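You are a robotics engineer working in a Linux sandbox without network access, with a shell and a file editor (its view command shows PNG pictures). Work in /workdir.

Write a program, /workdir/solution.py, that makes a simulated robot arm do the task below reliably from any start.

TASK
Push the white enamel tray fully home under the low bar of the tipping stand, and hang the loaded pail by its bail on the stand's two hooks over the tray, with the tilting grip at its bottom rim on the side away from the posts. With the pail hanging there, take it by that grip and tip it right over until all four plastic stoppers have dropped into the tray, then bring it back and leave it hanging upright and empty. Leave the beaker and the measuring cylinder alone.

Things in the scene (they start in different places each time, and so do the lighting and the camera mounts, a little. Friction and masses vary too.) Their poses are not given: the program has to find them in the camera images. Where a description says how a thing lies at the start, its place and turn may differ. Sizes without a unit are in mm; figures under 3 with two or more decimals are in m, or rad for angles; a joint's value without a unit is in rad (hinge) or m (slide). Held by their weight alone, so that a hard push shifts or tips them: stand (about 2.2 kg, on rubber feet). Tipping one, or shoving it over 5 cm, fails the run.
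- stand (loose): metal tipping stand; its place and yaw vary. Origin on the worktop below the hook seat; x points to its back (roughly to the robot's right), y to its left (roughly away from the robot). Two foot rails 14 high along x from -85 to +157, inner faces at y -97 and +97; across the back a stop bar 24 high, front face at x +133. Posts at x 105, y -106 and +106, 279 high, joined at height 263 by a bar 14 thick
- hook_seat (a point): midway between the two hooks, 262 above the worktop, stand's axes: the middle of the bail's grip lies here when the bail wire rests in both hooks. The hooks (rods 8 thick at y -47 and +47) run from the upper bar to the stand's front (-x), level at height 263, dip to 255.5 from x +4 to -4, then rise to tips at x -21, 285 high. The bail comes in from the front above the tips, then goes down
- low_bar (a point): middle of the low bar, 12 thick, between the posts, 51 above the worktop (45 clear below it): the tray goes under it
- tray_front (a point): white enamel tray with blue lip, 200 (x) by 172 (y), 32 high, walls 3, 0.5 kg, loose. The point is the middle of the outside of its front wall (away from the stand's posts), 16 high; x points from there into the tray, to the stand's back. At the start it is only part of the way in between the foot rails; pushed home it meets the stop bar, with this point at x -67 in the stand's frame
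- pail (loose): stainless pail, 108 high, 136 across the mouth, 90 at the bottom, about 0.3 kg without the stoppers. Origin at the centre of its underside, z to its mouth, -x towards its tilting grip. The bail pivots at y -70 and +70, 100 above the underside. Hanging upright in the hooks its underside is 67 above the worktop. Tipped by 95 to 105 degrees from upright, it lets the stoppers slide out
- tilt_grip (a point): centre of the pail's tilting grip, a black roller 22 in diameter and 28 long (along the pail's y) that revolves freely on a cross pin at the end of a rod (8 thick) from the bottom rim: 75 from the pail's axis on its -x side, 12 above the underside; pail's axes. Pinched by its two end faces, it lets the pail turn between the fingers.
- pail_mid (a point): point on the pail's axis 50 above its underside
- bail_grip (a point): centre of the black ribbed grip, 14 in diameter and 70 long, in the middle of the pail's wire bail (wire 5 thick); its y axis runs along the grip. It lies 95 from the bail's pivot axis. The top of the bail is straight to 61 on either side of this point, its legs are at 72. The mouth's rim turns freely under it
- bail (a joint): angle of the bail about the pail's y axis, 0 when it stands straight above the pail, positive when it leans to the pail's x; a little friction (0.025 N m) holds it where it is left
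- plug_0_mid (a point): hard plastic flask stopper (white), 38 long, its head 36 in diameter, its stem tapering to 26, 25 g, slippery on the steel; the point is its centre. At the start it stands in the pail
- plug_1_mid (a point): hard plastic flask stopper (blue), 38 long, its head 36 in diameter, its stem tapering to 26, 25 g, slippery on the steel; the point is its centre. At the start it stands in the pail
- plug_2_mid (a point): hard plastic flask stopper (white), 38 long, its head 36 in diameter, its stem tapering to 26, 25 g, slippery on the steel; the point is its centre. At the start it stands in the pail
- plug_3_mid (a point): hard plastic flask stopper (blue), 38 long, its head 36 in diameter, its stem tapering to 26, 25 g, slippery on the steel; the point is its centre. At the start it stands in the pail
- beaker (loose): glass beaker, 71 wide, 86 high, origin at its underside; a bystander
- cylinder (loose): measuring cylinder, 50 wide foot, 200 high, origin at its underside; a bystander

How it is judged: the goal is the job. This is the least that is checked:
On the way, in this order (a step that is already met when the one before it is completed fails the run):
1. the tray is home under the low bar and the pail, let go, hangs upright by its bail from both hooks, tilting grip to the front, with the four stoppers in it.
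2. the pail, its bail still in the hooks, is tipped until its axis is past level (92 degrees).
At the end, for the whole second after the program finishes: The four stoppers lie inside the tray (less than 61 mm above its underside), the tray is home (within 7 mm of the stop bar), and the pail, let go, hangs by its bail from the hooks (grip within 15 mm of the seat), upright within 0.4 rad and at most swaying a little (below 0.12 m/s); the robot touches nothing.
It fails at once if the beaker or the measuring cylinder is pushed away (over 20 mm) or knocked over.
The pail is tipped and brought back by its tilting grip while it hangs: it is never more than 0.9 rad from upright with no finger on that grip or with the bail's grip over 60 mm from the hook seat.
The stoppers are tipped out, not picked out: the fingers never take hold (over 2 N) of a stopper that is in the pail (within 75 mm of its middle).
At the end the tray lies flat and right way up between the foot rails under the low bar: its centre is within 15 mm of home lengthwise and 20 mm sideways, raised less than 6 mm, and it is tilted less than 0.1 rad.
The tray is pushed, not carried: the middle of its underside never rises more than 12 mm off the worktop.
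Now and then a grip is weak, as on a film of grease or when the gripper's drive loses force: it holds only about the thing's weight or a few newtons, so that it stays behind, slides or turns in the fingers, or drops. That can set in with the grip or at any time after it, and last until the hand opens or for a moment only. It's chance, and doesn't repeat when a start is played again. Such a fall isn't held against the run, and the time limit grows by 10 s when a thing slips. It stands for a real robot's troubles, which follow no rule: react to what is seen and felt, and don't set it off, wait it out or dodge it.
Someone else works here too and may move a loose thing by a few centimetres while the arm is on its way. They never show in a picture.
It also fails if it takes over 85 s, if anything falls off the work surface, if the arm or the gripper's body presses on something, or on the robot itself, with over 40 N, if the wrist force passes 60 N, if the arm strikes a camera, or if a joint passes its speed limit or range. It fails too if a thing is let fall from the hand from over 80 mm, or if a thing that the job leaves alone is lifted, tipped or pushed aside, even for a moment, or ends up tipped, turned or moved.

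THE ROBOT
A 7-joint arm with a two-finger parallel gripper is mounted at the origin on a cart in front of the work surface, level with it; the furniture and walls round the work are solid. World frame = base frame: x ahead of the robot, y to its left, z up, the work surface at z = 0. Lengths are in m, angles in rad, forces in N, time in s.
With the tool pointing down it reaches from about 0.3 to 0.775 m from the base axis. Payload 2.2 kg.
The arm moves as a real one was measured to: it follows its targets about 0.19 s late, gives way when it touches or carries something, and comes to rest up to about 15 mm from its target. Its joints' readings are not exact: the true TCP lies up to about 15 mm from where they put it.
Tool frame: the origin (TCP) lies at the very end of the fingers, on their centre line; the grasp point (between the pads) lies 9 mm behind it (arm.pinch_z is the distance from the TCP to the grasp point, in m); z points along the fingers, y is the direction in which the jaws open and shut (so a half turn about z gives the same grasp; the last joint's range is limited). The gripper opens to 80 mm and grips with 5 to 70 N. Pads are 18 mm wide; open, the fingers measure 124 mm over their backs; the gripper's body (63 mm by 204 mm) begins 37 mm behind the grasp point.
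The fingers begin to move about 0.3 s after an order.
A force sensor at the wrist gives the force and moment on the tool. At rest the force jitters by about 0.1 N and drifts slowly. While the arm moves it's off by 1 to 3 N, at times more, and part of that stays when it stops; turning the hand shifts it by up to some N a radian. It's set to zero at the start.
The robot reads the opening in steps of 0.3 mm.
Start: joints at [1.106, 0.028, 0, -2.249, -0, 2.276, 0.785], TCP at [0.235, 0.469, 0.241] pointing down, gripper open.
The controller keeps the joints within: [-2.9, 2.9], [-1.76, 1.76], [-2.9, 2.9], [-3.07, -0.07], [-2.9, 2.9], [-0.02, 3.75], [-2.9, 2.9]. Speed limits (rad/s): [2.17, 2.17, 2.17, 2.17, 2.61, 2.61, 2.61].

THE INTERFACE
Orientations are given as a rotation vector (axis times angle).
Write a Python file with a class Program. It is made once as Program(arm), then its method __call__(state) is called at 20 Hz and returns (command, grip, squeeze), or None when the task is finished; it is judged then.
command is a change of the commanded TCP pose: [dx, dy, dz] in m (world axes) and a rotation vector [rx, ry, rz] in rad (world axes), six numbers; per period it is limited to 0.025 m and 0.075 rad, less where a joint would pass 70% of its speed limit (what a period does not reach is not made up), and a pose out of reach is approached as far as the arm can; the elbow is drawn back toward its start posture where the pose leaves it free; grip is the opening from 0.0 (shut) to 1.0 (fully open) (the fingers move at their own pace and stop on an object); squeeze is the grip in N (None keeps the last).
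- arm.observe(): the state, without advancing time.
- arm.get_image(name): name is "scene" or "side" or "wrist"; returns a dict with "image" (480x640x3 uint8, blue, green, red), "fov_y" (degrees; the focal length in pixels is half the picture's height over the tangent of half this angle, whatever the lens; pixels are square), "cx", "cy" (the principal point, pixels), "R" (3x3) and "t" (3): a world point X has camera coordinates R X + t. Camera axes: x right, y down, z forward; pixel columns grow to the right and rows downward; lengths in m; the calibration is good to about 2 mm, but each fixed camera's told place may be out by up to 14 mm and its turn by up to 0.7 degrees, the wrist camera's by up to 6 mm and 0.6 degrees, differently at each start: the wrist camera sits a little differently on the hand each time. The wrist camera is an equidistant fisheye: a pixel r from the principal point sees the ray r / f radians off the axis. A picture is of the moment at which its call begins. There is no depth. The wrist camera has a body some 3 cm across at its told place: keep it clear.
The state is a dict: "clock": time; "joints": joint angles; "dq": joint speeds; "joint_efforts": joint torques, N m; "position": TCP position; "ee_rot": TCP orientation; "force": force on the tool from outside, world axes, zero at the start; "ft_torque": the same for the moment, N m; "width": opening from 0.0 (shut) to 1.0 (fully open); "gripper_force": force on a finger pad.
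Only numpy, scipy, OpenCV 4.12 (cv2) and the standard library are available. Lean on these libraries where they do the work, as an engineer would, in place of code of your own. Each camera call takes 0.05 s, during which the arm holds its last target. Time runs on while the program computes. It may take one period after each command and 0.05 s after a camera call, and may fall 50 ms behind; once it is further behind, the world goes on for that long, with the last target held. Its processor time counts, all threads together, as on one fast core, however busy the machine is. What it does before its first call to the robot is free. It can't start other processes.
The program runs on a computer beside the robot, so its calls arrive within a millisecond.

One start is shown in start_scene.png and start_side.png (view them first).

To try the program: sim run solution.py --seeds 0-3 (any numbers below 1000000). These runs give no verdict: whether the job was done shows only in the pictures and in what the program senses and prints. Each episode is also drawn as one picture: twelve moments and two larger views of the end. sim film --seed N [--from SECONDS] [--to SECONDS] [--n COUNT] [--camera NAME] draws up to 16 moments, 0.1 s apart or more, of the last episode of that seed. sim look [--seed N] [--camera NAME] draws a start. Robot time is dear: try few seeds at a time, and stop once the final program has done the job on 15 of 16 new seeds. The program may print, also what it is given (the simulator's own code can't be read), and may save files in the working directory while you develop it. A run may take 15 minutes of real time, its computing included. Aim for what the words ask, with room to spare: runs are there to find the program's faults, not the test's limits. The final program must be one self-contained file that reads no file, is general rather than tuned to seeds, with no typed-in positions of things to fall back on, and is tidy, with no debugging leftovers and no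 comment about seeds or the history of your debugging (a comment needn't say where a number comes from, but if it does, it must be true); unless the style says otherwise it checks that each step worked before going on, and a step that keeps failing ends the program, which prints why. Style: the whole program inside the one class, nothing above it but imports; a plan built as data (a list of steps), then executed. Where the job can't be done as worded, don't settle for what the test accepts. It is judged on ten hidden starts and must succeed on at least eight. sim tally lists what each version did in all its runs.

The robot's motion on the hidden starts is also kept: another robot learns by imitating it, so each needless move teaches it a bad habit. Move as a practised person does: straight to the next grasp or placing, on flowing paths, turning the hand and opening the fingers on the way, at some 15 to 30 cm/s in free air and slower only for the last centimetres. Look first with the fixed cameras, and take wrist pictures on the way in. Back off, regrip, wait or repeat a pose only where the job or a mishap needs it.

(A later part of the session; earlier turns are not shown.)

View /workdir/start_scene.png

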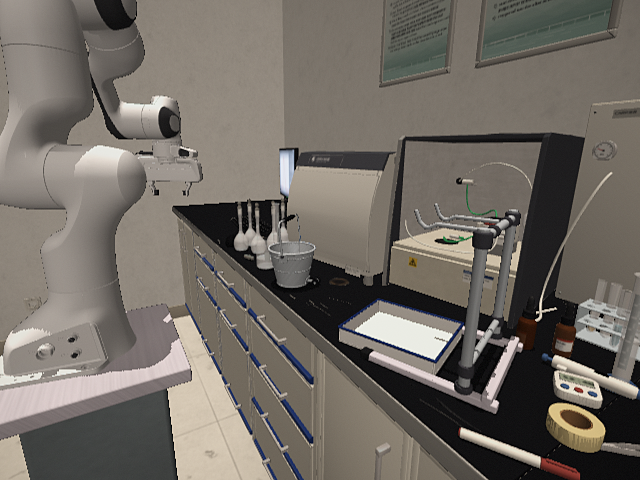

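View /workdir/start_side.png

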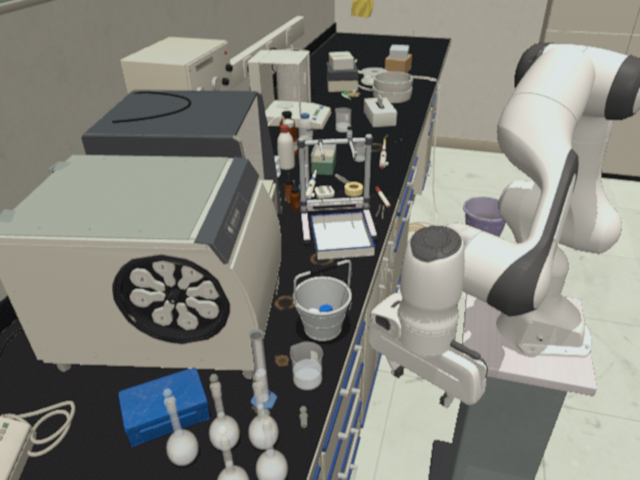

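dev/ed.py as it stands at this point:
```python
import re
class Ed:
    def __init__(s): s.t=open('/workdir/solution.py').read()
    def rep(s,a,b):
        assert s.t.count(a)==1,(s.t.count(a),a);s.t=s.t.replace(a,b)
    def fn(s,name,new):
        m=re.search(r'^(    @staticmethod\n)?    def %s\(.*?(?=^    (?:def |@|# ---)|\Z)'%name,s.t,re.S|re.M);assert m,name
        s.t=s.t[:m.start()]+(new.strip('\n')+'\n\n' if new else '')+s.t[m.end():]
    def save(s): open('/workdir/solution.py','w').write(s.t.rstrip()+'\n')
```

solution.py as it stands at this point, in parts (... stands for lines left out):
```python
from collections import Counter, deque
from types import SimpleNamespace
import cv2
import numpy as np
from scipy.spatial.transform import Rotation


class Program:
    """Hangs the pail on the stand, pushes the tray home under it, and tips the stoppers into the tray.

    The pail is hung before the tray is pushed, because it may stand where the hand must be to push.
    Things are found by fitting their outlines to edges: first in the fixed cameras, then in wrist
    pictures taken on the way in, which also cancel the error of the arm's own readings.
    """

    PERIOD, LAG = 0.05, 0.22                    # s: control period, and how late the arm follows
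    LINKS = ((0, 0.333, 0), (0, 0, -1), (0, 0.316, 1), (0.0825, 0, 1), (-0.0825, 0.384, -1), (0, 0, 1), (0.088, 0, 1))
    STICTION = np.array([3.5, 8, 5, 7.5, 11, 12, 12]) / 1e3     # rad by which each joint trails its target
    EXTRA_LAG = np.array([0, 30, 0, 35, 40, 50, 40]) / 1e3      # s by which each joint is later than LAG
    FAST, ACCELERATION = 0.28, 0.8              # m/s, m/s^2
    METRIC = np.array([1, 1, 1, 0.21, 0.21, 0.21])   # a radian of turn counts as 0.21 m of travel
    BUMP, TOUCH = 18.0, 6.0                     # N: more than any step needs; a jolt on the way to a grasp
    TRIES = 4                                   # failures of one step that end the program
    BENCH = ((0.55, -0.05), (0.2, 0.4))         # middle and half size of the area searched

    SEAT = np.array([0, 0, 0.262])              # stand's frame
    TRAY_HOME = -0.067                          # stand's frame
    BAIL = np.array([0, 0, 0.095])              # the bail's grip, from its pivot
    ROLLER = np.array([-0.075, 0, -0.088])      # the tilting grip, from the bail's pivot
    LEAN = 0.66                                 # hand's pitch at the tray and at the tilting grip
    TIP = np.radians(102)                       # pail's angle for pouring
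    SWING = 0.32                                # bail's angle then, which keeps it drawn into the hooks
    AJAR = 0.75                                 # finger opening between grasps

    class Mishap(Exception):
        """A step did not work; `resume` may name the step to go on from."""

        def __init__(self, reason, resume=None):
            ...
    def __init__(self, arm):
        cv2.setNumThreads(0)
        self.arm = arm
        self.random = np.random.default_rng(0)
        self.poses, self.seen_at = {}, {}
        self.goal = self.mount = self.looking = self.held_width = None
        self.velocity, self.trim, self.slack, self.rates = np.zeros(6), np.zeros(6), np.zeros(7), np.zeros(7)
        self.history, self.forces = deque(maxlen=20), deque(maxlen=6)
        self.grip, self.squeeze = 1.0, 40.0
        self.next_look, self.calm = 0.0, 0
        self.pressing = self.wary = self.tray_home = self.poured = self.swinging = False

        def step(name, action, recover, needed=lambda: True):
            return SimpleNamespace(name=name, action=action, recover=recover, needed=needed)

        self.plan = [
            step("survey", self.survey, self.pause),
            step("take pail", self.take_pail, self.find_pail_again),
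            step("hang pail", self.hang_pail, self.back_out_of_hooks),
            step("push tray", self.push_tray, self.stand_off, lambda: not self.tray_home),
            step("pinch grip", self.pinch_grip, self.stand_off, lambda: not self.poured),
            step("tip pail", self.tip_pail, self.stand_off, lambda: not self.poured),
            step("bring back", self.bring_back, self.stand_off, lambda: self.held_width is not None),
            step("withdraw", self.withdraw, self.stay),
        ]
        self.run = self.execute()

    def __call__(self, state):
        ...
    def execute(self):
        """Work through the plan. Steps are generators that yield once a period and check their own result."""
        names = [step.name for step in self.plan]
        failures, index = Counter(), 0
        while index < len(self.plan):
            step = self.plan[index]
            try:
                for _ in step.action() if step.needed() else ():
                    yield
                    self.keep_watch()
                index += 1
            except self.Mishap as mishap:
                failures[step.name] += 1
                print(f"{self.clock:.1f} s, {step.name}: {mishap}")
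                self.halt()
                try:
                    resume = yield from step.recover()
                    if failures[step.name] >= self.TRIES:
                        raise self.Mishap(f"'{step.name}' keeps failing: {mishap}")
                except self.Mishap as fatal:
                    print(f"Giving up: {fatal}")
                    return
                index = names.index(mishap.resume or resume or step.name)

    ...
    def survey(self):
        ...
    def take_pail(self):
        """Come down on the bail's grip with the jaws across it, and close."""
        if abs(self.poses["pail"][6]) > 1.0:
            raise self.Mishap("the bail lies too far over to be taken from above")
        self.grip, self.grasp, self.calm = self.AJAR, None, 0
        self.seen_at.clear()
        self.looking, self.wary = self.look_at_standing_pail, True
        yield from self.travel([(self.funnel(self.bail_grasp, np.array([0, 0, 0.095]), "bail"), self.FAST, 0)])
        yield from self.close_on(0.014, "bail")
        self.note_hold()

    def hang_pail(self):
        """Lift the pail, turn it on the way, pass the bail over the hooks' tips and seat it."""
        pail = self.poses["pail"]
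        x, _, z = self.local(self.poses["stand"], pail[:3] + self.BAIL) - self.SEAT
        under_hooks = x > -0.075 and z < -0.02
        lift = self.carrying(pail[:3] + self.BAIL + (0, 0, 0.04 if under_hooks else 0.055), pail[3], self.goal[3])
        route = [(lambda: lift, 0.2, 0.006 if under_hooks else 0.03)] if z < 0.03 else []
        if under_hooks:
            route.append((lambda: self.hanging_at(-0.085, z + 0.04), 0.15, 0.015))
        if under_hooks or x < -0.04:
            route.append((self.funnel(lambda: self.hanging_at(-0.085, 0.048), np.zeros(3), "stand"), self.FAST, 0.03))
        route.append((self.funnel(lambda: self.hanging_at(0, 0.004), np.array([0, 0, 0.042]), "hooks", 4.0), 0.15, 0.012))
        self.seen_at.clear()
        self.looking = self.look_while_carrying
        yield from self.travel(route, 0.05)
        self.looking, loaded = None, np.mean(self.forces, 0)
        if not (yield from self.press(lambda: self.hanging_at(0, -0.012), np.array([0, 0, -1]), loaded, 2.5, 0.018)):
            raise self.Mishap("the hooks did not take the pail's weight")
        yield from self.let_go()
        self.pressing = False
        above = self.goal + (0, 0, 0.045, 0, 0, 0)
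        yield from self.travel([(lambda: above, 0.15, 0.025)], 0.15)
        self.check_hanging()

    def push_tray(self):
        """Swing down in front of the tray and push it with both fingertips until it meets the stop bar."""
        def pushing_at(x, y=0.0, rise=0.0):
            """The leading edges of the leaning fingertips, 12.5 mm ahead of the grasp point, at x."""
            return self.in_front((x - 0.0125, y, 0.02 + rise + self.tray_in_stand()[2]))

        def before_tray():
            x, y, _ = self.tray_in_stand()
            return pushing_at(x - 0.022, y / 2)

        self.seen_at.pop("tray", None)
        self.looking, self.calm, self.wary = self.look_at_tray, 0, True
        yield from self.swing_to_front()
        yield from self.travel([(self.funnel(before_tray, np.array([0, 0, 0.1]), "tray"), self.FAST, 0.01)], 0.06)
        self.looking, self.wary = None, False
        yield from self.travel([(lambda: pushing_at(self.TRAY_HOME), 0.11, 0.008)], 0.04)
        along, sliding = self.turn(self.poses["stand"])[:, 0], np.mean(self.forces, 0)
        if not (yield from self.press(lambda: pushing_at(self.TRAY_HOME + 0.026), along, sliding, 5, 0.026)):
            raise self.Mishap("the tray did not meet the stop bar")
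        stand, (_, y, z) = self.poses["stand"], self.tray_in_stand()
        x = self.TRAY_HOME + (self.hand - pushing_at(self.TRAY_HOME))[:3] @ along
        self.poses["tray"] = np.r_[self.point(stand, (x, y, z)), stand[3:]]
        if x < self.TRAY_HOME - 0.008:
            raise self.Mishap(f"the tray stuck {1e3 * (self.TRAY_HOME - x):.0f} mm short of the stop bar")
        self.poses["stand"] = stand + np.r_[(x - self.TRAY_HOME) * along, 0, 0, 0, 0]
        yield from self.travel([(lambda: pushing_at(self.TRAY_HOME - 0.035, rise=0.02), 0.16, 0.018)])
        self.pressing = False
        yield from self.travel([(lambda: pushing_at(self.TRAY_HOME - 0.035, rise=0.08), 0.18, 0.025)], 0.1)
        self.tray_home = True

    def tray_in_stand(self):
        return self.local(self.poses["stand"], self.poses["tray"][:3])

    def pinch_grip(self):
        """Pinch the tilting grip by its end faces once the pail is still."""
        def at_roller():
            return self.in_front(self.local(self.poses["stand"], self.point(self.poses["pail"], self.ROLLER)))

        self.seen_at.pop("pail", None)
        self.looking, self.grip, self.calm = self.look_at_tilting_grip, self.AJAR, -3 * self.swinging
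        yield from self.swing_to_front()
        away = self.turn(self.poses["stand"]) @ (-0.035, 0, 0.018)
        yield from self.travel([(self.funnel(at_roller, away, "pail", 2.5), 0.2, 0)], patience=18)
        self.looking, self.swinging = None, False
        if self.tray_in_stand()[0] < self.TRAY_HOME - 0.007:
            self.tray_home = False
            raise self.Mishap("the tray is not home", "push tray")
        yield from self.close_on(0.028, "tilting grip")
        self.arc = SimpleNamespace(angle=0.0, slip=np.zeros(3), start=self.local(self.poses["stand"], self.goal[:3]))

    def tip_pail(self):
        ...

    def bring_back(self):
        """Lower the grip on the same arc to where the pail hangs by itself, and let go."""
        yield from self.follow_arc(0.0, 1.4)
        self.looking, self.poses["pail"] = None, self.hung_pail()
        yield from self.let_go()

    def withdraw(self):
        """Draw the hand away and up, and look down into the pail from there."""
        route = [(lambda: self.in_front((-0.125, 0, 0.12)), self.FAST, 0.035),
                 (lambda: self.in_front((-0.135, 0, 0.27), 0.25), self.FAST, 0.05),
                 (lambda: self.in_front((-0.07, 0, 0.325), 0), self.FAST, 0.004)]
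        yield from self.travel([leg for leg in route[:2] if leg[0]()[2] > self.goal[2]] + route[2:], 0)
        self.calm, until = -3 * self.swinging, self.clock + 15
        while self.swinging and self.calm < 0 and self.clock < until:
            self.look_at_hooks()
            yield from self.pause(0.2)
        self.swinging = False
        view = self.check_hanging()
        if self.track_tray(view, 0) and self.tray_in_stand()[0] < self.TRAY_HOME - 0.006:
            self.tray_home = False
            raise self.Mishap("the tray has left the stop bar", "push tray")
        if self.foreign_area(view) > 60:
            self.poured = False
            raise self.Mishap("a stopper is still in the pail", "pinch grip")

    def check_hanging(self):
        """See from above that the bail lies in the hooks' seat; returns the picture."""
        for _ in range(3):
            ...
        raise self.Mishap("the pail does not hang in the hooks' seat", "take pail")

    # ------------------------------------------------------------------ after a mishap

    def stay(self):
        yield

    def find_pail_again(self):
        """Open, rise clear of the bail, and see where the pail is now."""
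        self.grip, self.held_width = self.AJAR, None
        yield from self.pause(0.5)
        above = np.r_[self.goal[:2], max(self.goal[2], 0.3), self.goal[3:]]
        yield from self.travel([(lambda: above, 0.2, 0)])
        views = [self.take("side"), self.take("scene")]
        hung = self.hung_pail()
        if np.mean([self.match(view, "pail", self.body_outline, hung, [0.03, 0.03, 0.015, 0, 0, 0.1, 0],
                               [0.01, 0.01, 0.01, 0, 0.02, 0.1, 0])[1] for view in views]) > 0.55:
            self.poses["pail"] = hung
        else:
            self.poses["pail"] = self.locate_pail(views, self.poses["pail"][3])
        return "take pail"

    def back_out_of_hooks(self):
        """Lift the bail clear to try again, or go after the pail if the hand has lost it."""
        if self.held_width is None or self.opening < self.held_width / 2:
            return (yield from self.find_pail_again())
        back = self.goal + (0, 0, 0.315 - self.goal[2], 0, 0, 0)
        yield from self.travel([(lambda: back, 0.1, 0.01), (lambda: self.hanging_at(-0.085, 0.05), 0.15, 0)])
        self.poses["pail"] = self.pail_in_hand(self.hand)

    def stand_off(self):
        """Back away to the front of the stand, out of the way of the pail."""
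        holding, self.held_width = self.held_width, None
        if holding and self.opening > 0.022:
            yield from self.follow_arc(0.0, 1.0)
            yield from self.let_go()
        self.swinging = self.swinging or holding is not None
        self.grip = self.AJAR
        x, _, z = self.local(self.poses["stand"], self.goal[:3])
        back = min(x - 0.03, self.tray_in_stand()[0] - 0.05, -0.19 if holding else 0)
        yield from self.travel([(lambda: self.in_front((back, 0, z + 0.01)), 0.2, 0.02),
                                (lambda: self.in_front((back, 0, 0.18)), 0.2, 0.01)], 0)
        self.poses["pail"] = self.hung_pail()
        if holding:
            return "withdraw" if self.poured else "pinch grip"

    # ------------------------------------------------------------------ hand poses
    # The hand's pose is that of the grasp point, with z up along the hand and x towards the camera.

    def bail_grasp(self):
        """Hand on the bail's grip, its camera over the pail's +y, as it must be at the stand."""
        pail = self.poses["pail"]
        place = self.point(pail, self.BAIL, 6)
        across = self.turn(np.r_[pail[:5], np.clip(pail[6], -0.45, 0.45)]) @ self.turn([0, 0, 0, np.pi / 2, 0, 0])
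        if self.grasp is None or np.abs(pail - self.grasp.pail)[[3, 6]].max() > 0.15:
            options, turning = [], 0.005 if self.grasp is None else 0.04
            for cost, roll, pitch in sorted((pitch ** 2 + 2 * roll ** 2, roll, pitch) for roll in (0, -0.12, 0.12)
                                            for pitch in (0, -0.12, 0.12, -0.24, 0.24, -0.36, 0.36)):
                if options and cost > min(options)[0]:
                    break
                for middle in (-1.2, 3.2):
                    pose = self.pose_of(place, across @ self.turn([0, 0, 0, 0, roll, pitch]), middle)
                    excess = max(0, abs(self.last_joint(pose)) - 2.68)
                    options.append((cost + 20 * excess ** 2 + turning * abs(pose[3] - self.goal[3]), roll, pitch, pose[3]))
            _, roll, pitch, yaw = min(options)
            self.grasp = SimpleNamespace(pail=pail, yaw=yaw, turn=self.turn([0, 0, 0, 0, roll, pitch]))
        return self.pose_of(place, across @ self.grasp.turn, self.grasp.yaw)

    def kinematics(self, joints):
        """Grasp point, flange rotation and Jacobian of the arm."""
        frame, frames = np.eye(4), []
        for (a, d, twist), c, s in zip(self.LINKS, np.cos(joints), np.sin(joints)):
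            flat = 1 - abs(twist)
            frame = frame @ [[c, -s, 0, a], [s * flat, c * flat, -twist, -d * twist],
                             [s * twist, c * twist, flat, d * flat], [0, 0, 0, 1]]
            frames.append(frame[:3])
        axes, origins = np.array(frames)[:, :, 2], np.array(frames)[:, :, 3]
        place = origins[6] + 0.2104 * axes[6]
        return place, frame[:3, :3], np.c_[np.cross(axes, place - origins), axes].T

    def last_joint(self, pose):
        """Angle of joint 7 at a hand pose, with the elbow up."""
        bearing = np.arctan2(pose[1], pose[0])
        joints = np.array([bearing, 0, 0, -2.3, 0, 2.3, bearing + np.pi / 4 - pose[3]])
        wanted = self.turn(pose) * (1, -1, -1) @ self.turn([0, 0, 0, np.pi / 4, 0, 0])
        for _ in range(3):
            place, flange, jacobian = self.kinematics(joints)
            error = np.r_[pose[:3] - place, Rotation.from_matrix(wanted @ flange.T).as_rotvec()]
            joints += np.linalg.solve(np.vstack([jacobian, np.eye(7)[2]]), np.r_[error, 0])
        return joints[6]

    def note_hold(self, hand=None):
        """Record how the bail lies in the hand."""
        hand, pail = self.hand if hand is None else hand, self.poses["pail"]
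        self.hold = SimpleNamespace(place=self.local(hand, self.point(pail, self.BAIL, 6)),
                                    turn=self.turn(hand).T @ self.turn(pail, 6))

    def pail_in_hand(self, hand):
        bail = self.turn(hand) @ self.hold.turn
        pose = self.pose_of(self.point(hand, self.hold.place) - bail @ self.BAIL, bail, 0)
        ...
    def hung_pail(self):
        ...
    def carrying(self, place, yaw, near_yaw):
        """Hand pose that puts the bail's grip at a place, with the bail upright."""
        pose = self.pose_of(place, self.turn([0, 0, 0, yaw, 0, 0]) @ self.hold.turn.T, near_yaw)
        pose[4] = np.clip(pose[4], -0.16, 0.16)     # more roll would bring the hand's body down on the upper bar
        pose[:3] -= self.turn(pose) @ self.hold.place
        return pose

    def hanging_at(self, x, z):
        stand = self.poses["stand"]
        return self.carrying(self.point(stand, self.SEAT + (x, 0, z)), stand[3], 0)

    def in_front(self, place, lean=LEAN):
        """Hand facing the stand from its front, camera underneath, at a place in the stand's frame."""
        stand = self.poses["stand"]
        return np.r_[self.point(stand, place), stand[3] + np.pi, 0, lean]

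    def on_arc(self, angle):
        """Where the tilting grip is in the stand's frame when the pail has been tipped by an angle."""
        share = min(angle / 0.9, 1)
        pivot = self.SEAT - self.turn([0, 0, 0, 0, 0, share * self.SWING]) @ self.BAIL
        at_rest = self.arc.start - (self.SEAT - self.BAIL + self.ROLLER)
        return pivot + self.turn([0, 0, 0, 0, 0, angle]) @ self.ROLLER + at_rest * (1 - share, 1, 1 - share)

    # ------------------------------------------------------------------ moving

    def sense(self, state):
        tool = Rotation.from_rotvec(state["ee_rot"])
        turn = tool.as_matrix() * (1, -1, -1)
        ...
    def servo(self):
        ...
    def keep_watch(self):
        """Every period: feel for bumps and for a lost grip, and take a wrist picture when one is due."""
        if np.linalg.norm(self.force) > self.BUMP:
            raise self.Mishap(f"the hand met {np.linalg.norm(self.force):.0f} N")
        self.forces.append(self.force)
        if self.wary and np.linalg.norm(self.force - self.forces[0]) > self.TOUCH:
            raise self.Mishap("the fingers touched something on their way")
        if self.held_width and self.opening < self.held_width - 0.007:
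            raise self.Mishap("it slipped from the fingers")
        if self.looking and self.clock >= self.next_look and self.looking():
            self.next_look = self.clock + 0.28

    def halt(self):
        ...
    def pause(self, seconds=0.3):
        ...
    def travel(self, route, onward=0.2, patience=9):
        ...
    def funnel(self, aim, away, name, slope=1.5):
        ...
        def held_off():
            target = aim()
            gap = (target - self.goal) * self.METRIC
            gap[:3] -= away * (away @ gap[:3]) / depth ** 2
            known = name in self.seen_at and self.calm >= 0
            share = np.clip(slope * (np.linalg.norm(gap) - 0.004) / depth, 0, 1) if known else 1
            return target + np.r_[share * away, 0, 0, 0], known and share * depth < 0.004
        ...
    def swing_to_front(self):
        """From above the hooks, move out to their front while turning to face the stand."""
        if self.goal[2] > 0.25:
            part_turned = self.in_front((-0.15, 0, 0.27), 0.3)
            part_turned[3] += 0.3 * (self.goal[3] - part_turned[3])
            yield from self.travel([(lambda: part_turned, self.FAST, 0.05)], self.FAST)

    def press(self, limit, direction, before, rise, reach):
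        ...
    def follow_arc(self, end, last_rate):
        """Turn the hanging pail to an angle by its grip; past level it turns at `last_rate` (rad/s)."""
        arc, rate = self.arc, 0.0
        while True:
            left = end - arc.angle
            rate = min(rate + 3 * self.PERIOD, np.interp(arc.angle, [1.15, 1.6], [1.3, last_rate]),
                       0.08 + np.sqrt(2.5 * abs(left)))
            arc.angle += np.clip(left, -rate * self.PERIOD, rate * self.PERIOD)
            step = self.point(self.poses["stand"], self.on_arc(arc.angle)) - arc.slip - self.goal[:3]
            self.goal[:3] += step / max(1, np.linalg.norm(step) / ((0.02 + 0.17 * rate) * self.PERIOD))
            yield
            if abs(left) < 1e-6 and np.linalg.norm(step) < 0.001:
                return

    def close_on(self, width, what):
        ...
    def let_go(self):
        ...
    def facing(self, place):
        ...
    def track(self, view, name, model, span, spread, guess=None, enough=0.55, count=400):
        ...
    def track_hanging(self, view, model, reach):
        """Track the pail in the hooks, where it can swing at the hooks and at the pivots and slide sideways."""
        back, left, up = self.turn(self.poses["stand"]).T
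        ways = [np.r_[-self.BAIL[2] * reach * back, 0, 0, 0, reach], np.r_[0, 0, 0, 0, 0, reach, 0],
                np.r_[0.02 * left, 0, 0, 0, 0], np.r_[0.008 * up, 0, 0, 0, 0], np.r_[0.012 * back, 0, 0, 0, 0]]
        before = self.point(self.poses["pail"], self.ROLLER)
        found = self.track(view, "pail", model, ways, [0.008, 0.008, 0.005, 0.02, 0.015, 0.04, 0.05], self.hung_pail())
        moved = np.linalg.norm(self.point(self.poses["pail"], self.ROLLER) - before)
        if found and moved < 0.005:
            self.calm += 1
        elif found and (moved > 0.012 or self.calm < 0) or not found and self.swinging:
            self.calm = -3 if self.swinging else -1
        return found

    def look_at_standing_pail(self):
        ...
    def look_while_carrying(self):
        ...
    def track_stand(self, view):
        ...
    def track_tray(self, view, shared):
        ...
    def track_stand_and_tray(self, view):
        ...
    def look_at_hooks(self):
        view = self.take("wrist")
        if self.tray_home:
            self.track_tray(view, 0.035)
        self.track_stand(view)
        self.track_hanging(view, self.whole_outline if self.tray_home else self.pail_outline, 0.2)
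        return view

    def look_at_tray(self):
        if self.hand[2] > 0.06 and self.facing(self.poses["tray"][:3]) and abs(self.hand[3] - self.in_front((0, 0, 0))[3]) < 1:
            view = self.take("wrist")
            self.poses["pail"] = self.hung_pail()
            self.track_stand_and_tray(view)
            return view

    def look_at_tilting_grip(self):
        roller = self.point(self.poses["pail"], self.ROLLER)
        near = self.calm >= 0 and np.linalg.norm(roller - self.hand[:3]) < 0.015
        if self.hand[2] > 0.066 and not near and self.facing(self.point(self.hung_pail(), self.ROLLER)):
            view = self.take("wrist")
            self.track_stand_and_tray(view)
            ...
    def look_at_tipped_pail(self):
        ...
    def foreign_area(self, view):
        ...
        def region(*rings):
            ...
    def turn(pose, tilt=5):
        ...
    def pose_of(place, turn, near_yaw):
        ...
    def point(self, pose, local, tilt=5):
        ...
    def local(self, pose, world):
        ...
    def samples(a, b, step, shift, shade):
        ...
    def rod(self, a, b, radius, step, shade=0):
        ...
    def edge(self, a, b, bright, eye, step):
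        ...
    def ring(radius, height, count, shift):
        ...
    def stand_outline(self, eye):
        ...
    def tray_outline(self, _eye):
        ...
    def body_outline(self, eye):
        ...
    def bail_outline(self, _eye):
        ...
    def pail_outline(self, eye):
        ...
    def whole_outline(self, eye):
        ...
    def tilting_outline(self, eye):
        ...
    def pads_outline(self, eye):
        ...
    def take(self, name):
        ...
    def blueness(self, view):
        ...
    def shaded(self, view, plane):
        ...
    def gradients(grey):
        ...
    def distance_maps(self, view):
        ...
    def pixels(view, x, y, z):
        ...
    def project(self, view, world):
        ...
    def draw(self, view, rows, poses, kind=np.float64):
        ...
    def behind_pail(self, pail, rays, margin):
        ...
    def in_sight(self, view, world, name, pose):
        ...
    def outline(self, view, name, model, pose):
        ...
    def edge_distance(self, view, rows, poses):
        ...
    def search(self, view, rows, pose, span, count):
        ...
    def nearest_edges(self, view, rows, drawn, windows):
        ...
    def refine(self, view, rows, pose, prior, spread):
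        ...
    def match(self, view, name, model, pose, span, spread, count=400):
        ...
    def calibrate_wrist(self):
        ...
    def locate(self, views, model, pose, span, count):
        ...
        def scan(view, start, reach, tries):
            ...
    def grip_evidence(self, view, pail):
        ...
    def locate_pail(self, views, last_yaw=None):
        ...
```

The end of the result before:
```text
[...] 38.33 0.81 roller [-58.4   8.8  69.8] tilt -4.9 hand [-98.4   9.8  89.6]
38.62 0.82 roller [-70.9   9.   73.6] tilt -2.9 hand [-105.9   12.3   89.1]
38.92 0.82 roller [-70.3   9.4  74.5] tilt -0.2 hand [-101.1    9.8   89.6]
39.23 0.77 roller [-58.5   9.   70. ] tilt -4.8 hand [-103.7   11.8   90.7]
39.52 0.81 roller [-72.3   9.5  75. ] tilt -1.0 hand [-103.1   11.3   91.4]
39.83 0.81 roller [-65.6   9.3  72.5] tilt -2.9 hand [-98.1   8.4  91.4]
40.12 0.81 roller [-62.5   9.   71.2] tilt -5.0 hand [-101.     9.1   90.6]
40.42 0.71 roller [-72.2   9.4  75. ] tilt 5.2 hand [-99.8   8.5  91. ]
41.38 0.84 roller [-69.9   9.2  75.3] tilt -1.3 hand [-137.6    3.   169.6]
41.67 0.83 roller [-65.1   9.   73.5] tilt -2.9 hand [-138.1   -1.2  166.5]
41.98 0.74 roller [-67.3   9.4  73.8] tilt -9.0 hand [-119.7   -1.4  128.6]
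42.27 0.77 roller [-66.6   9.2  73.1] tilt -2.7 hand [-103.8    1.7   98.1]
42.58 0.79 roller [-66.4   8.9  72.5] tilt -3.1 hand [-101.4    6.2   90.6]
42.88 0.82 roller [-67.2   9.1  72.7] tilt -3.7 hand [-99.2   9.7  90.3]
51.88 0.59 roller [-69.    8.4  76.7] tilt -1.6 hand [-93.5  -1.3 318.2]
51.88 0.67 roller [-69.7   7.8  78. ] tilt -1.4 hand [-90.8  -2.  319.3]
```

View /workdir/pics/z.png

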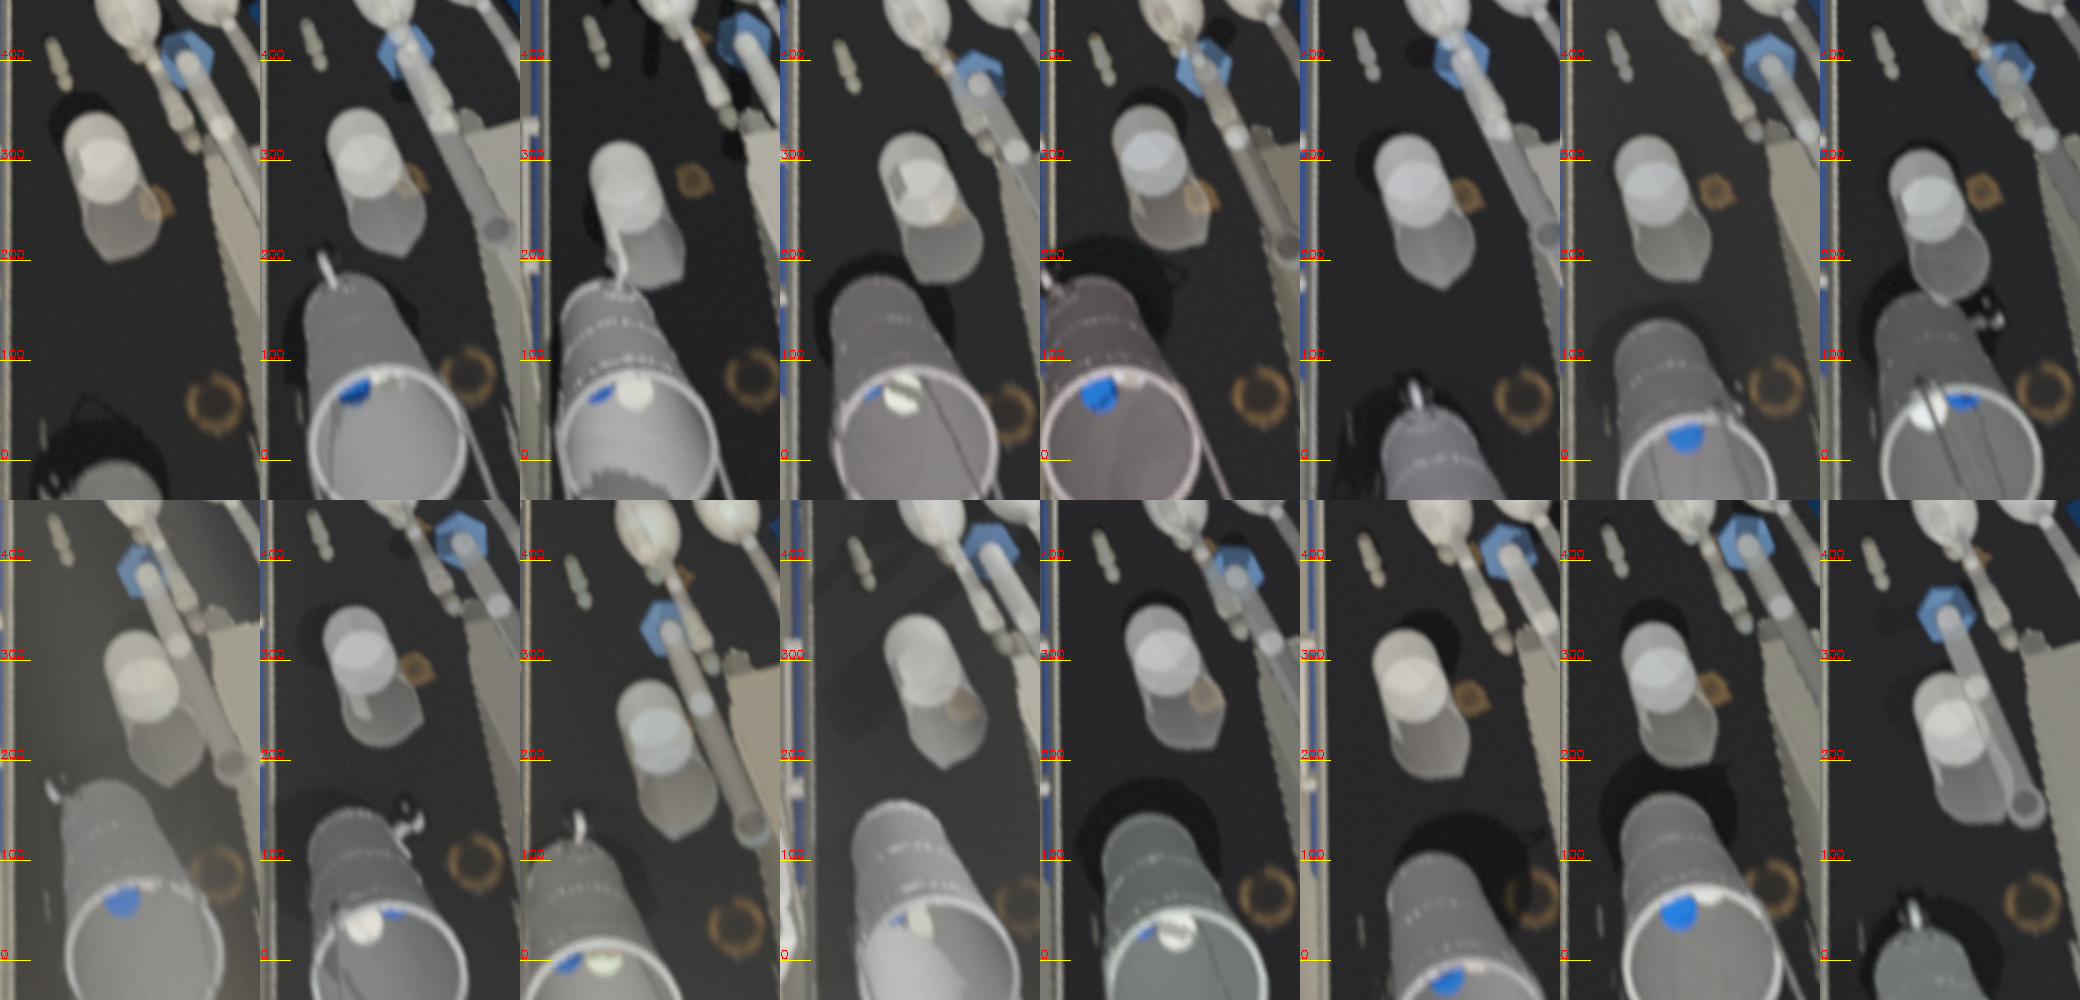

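```bash
cd /workdir/dev && cat > p8.py <<'E'
from ed import Ed
e=Ed()
e.rep('''    pictures taken on the way in, which also cancel the error of the arm's own readings.
''','''    pictures taken on the way in, which also cancel the error of the arm's own readings.
    Instruments stand close at the back of the bench, so the wide hand keeps to the robot's side.
''')
e.rep('''    TIP = np.radians(102) ''','''    UPRIGHT = 0.2                               # hand's pitch higher up, where the pail leaves it room
    ASIDE = -0.033                              # stand's y of the hand while it is far out in front
    TIP = np.radians(102) ''')
e.rep('''        self.goal = self.mount = self.looking = self.held_width = None
''','''        self.goal = self.mount = self.looking = self.grasp = self.hold = self.held_width = self.arc = None
''')
e.rep('''        self.next_look, self.calm = 0.0, 0
''','''        self.next_look, self.calm = 0.0, True
''')
e.rep('''            step("take pail", self.take_pail, self.find_pail_again),
''','''            step("reach bail", self.reach_bail, self.find_pail_again),
            step("raise bail", self.raise_bail, self.find_pail_again, lambda: abs(self.grasp.roll) > 0.15),
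            step("take pail", self.take_pail, self.find_pail_again),
''')
e.rep('''            step("pinch grip",''','''            step("still pail", self.still_pail, self.stand_off, lambda: self.swinging),
            step("pinch grip",''')
e.fn('take_pail','''
    def reach_bail(self):
        """Come down on the bail's grip with the jaws across it."""
        if abs(self.poses["pail"][6]) > 1.2:
            raise self.Mishap("the bail lies too far over to be taken from above")
        self.grip, self.grasp, self.calm = self.AJAR, None, True
        self.seen_at.clear()
        self.looking, self.wary = self.look_at_standing_pail, True
        yield from self.travel([(self.funnel(self.bail_grasp, np.array([0, 0, 0.095]), "bail"), self.FAST, 0)])
        self.wary = False

    def raise_bail(self):
        """If the hand had no room to line up with the bail, stand the bail up between loose fingers."""
        self.grip, self.looking, until = 0.23, None, self.clock + 1.5
        while self.opening > 0.028 and self.clock < until:
            yield
        start, pail = self.goal, self.poses["pail"].copy()
        self.poses["pail"][6] = pail[5]
        halfway = (start + self.bail_grasp()) / 2
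        halfway[:3] = self.point((pail + self.poses["pail"]) / 2, self.BAIL, 6)
        yield from self.travel([(lambda: halfway, 0.18, 0.012), (self.bail_grasp, 0.18, 0)])

    def take_pail(self):
        yield from self.close_on(0.014, "bail")
        self.note_hold(self.hand)
''')
e.rep('''        x, _, z = self.local(self.poses["stand"], pail[:3] + self.BAIL) - self.SEAT
''','''        x, y, z = self.local(self.poses["stand"], pail[:3] + self.BAIL) - self.SEAT
''')
e.rep('''        if under_hooks:
            route.append((lambda: self.hanging_at(-0.085, z + 0.04), 0.15, 0.015))
''','''        if under_hooks:
            route.append((lambda: self.hanging_at(-0.085, z + 0.04), 0.15, 0.015))
        if x < -0.23:
            route.append((lambda: self.hanging_at(-0.15, 0.04, np.clip(y - 0.015, -0.05, 0)), self.FAST, 0.04))
''')
e.rep('''    def hanging_at(self, x, z):''','''    def hanging_at(self, x, z, y=0.0):''')
e.rep('self.SEAT + (x, 0, z)','self.SEAT + (x, y, z)')
e.rep('''(self.funnel(lambda: self.hanging_at(-0.085, 0.048), np.zeros(3), "stand"), self.FAST, 0.03)''','''(self.funnel(lambda: self.hanging_at(-0.075, 0.048), np.zeros(3), "stand"), self.FAST, 0.025)''')
e.rep('''        yield from self.travel([(lambda: above, 0.15, 0.025)], 0.15)
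        self.check_hanging()
''','''        yield from self.travel([(lambda: above, 0.15, 0.025)], 0.15)
        if not self.seen_in_seat():
            raise self.Mishap("the pail does not hang in the hooks' seat")
''')
e.fn('push_tray','''
    def push_tray(self):
        """Swing down in front of the tray and push it with both fingertips until it meets the stop bar."""
        def pushing_at(x, y=self.ASIDE, rise=0.0):
            """The leading edges of the leaning fingertips, 12.5 mm ahead of the grasp point, at x."""
            return self.in_front((x - 0.0125, y, 0.02 + rise + self.tray_in_stand()[2]))

        self.seen_at.pop("tray", None)
        self.looking, self.calm, self.wary = self.look_at_tray, True, True
        yield from self.swing_to_front()
        self.grip, away = 1.0, self.turn(self.poses["stand"]) @ (0, -0.02, 0.1)
        approach = self.funnel(lambda: pushing_at(self.tray_in_stand()[0] - 0.02), away, "tray")
        yield from self.travel([(approach, self.FAST, 0.01)], 0.06)
        self.looking, self.wary = None, False
        yield from self.travel([(lambda: pushing_at(self.TRAY_HOME), 0.11, 0.008)], 0.04)
        along, sliding = self.turn(self.poses["stand"])[:, 0], np.mean(self.forces, 0)
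        if not (yield from self.press(lambda: pushing_at(self.TRAY_HOME + 0.026), along, sliding, 5, 0.026)):
            raise self.Mishap("the tray did not meet the stop bar")
        stand, (_, y, z) = self.poses["stand"], self.tray_in_stand()
        x = self.TRAY_HOME + (self.hand - pushing_at(self.TRAY_HOME))[:3] @ along
        self.poses["tray"] = np.r_[self.point(stand, (x, y, z)), stand[3:]]
        if x < self.TRAY_HOME - 0.008:
            raise self.Mishap(f"the tray stuck {1e3 * (self.TRAY_HOME - x):.0f} mm short of the stop bar")
        self.poses["stand"] = stand + np.r_[(x - self.TRAY_HOME) * along, 0, 0, 0, 0]
        yield from self.travel([(lambda: pushing_at(self.TRAY_HOME - 0.032, rise=0.018), 0.16, 0.016)])
        self.pressing = False
        yield from self.travel([(lambda: pushing_at(self.TRAY_HOME - 0.03, 0, 0.08), 0.18, 0.025)], 0.1)
        self.tray_home = True
''')
e.fn('pinch_grip','''
    def still_pail(self):
        """Bring the shut fingers slowly against the rim of the swinging pail, and ease them off again."""
        def at_rim(gap):
            return lambda: self.in_front((-0.077 - gap, 0, 0.172), self.UPRIGHT)

        self.grip, self.looking = 0.0, self.look_at_stand
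        yield from self.travel([(at_rim(0.045), 0.2, 0.01), (at_rim(-0.005), 0.035, 0)])
        yield from self.pause(1.2)
        yield from self.travel([(at_rim(0.01), 0.015, 0.002), (at_rim(0.035), 0.15, 0.01)])
        self.grip, self.looking, self.swinging = self.AJAR, None, False

    def pinch_grip(self):
        """Pinch the tilting grip by its end faces once the pail is still."""
        def at_roller():
            pail = self.poses["pail"] if self.calm else self.hung_pail()
            return self.in_front(self.local(self.poses["stand"], self.point(pail, self.ROLLER)))

        self.seen_at.pop("pail", None)
        self.looking, self.grip, self.calm = self.look_at_tilting_grip, self.AJAR, True
        self.poses["pail"] = self.hung_pail()
        yield from self.swing_to_front()
        away = self.turn(self.poses["stand"]) @ (-0.032, 0, 0.02)
        yield from self.travel([(self.funnel(at_roller, away, "pail", 2.5), 0.2, 0)], patience=5)
        self.looking = None
        if self.tray_in_stand()[0] < self.TRAY_HOME - 0.007:
            self.tray_home = False
            raise self.Mishap("the tray is not home", "push tray")
        yield from self.close_on(0.028, "tilting grip")
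        self.arc = SimpleNamespace(angle=0.0, slip=np.zeros(3), start=self.local(self.poses["stand"], self.goal[:3]))
''')
e.fn('withdraw','''
    def withdraw(self):
        """Draw the hand away and up, and look down into the pail from there."""
        route = [(lambda: self.in_front((-0.118, 0, 0.12), 0.5), self.FAST, 0.03),
                 (lambda: self.in_front((-0.125, 0, 0.27), self.UPRIGHT), self.FAST, 0.05),
                 (lambda: self.in_front((-0.07, 0, 0.325), 0), self.FAST, 0.004)]
        yield from self.travel([leg for leg in route[:2] if leg[0]()[2] > self.goal[2]] + route[2:], 0)
        view = self.seen_in_seat()
        if not view:
            raise self.Mishap("the pail does not hang in the hooks' seat", "reach bail")
        if self.track_tray(view, 0) and self.tray_in_stand()[0] < self.TRAY_HOME - 0.006:
            self.tray_home = False
            raise self.Mishap("the tray has left the stop bar", "push tray")
        if self.foreign_area(view) > 60:
            self.poured = False
            raise self.Mishap("a stopper is still in the pail", "pinch grip")
''')
e.fn('check_hanging','''
    def seen_in_seat(self):
        """A picture from above in which the bail lies in the hooks' seat, or None."""
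        for _ in range(3):
            self.seen_at.pop("pail", None)
            view = self.look_at_hooks()
            off_seat = self.local(self.poses["stand"], self.point(self.poses["pail"], self.BAIL, 6)) - self.SEAT
            if "pail" in self.seen_at and np.linalg.norm(off_seat * (1, 1, 0.5)) < 0.013:   # depth is seen less well
                return view
        return None
''')
e.fn('find_pail_again','''
    def find_pail_again(self):
        """Open, rise clear of the bail, and see where the pail is now."""
        self.grip, self.held_width, yaw = self.AJAR, None, self.poses["pail"][3]
        yield from self.pause(0.6)
        above = np.r_[self.goal[:2], max(self.goal[2], 0.305), self.goal[3:]]
        yield from self.travel([(lambda: above, 0.2, 0)])
        if self.local(self.poses["stand"], above[:3])[0] > -0.07 and self.seen_in_seat():
            return "push tray"
        views = [self.take("side"), self.take("scene")]
        hung = self.hung_pail()
        if np.mean([self.match(view, "pail", self.body_outline, hung, [0.04, 0.04, 0.02, 0, 0, 0.1, 0],
                               [0.01, 0.01, 0.01, 0, 0.02, 0.1, 0])[1] for view in views]) > 0.55:
            self.poses["pail"] = hung
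        else:
            self.poses["pail"] = self.locate_pail(views, yaw)
        return "reach bail"
''')
e.fn('stand_off','''
    def stand_off(self):
        """Bring the pail back if it is still held, and back away to the front of the stand."""
        holding, self.held_width = self.held_width, None
        if holding and self.opening > 0.022:
            yield from self.follow_arc(0.0, 1.0)
            yield from self.let_go()
        x, y, z = self.local(self.poses["stand"], self.goal[:3])
        back, lean = min(x - 0.015, -0.12), self.goal[5]
        yield from self.travel([(lambda: self.in_front((back, y, z + 0.01), lean), 0.2, 0.015),
                                (lambda: self.in_front((back, self.ASIDE, 0.17), lean), 0.2, 0.02)])
        self.swinging = self.tray_home
        return "still pail" if self.swinging else "push tray"
''')
e.fn('bail_grasp','''
    def bail_grasp(self):
        """Hand on the bail's grip, its camera over the pail's +y, as it must be at the stand.

        It is lined up with the bail as far as the last joint's range and the room behind the pail allow.
        """
        pail = self.poses["pail"]
        place, across = self.point(pail, self.BAIL, 6), self.turn(pail, 6) @ self.turn([0, 0, 0, np.pi / 2, 0, 0])
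        if self.grasp is None or np.abs(pail - self.grasp.pail)[[3, 6]].max() > 0.1:
            tilts = np.zeros((13, 7, 6))
            tilts[..., 4] = np.c_[[0, -0.13, 0.13, -0.35, 0.35, -0.6, 0.6, -0.85, 0.85, -1.1, 1.1, -1.4, 1.4]]
            tilts[..., 5] = np.arange(-3, 4) * 0.12
            tilts = tilts.reshape(-1, 6)
            turns = across @ self.turn(tilts)
            costs = (0.3 * np.abs(tilts[:, 4]) + tilts[:, 5] ** 2 + 5 * np.maximum(np.abs(turns[:, 2, 1]) - 0.45, 0) ** 2
                     + 2000 * np.maximum(self.overhang(place - pail[:3], turns) - 0.114, 0) ** 2)
            options, turning = [], 0.005 if self.grasp is None else 0.1
            for k in np.argsort(costs)[:20]:
                if options and costs[k] > min(options)[0]:
                    break
                for middle in (-1.2, 3.2):
                    pose = self.pose_of(place, turns[k], middle)
                    excess = max(0, abs(self.last_joint(pose)) - 2.68)
                    options.append((costs[k] + 20 * excess ** 2 + turning * abs(pose[3] - self.goal[3]), k, pose[3]))
            _, k, yaw = min(options)
            self.grasp = SimpleNamespace(pail=pail.copy(), yaw=yaw, roll=tilts[k, 4], turn=self.turn(tilts[k]))
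        return self.pose_of(place, across @ self.grasp.turn, self.grasp.yaw)

    def overhang(self, place, turns):
        """How far the hand's body or camera reaches towards the back of the bench, for each turn of the hand."""
        backwards = np.array([(1, 0, 0), self.turn(self.poses["stand"])[:, 1]])
        corners = np.array([(x, y, z) for x in (-0.03, 0.03) for y in (-0.102, 0.102) for z in (0.037, 0.08)])
        reach = backwards @ (place[:, None] + turns @ np.vstack([corners, self.mount.told]).T)
        reach[..., -1] += 0.015
        return reach.max((1, 2))
''')
e.rep('''    def note_hold(self, hand=None):
        """Record how the bail lies in the hand."""
        hand, pail = self.hand if hand is None else hand, self.poses["pail"]
''','''    def note_hold(self, hand):
        """Record how the bail lies in the hand."""
        pail = self.poses["pail"]
''')
e.fn('on_arc','''
    def on_arc(self, angle):
        """Where the tilting grip is in the stand's frame when the pail has been tipped by an angle."""
        pivot = self.SEAT - self.turn([0, 0, 0, 0, 0, np.interp(angle, [0.6, 1.55], [0, self.SWING])]) @ self.BAIL
        at_rest, left = self.arc.start - (self.SEAT - self.BAIL + self.ROLLER), max(1 - angle / 0.9, 0)
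        return pivot + self.turn([0, 0, 0, 0, 0, angle]) @ self.ROLLER + at_rest * (left, 1, left)
''')
e.rep('''            self.goal[:3] += step / max(1, np.linalg.norm(step) / ((0.02 + 0.17 * rate) * self.PERIOD))
''','''            self.goal[:3] += step / max(1, np.linalg.norm(step) / ((0.02 + 0.17 * rate) * self.PERIOD))
            self.goal[5] = np.interp(arc.angle, [0, 0.9], [self.LEAN, self.UPRIGHT])
''')
e.rep('''        if np.linalg.norm(self.force) > self.BUMP:
            raise self.Mishap(f"the hand met {np.linalg.norm(self.force):.0f} N")
        self.forces.append(self.force)
        if self.wary and np.linalg.norm(self.force - self.forces[0]) > self.TOUCH:
            raise self.Mishap("the fingers touched something on their way")
''','''        self.forces.append(self.force)
        if np.linalg.norm(self.force) > self.BUMP or self.wary and np.linalg.norm(self.force - self.forces[0]) > self.TOUCH:
            self.goal = self.hand.copy()
            self.history.clear()
            raise self.Mishap(f"the hand met something with {np.linalg.norm(self.force):.0f} N")
''')
e.fn('halt','')
e.rep('''                self.halt()
''','''                self.looking, self.pressing, self.wary, self.velocity = None, False, False, np.zeros(6)
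''')
e.rep('name in self.seen_at and self.calm >= 0','name in self.seen_at and self.calm')
e.rep('''            part_turned = self.in_front((-0.15, 0, 0.27), 0.3)''','''            part_turned = self.in_front((-0.145, self.ASIDE - 0.02, 0.27), 0.3)''')
e.rep('''        before = self.point(self.poses["pail"], self.ROLLER)
        found = self.track(view, "pail", model, ways, [0.008, 0.008, 0.005, 0.02, 0.015, 0.04, 0.05], self.hung_pail())
        moved = np.linalg.norm(self.point(self.poses["pail"], self.ROLLER) - before)
        if found and moved < 0.005:
            self.calm += 1
        elif found and (moved > 0.012 or self.calm < 0) or not found and self.swinging:
            self.calm = -3 if self.swinging else -1
        return found
''','''        return self.track(view, "pail", model, ways, [0.008, 0.008, 0.005, 0.02, 0.015, 0.04, 0.05], self.hung_pail())
''')
e.fn('look_at_tilting_grip','''
    def look_at_stand(self):
        view = self.take("wrist")
        self.poses["pail"] = self.hung_pail()
        self.track_stand_and_tray(view)
        return view

    def look_at_tray(self):
        if self.hand[2] > 0.06 and self.facing(self.poses["tray"][:3]) and abs(self.hand[3] - self.in_front((0, 0, 0))[3]) < 1:
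            return self.look_at_stand()

    def look_at_tilting_grip(self):
        """Track the tilting grip, and note whether it keeps still."""
        near = self.calm and np.linalg.norm(self.point(self.poses["pail"], self.ROLLER) - self.hand[:3]) < 0.015
        if self.hand[2] > 0.066 and not near and self.facing(self.point(self.hung_pail(), self.ROLLER)):
            view, known = self.take("wrist"), "pail" in self.seen_at
            self.track_stand_and_tray(view)
            before = self.point(self.poses["pail"], self.ROLLER)
            if self.track_hanging(view, self.tilting_outline, 0.15):
                moved = np.linalg.norm(self.point(self.poses["pail"], self.ROLLER) - before)
                self.calm = moved < (0.02 if not known else 0.01 if self.calm else 0.004)
            return view
''')
e.fn('look_at_tray','')
e.save()
E
python3 p8.py; grep -n "def look_at\|calm\|swinging" ../solution.py
```

```text
55:        self.next_look, self.calm = 0.0, True
56:        self.pressing = self.wary = self.tray_home = self.poured = self.swinging = False
68:            step("still pail", self.still_pail, self.stand_off, lambda: self.swinging),
131:        self.grip, self.grasp, self.calm = self.AJAR, None, True
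186:        self.looking, self.calm, self.wary = self.look_at_tray, True, True
211:        """Bring the shut fingers slowly against the rim of the swinging pail, and ease them off again."""
219:        self.grip, self.looking, self.swinging = self.AJAR, None, False
224:            pail = self.poses["pail"] if self.calm else self.hung_pail()
228:        self.looking, self.grip, self.calm = self.look_at_tilting_grip, self.AJAR, True
325:        self.swinging = self.tray_home
326:        return "still pail" if self.swinging else "push tray"
510:            known = name in self.seen_at and self.calm
596:    def look_at_standing_pail(self):
648:    def look_at_hooks(self):
656:    def look_at_stand(self):
662:    def look_at_tray(self):
666:    def look_at_tilting_grip(self):
668:        near = self.calm and np.linalg.norm(self.point(self.poses["pail"], self.ROLLER) - self.hand[:3]) < 0.015
675:                self.calm = moved < (0.02 if not known else 0.01 if self.calm else 0.004)
678:    def look_at_tipped_pail(self):
```

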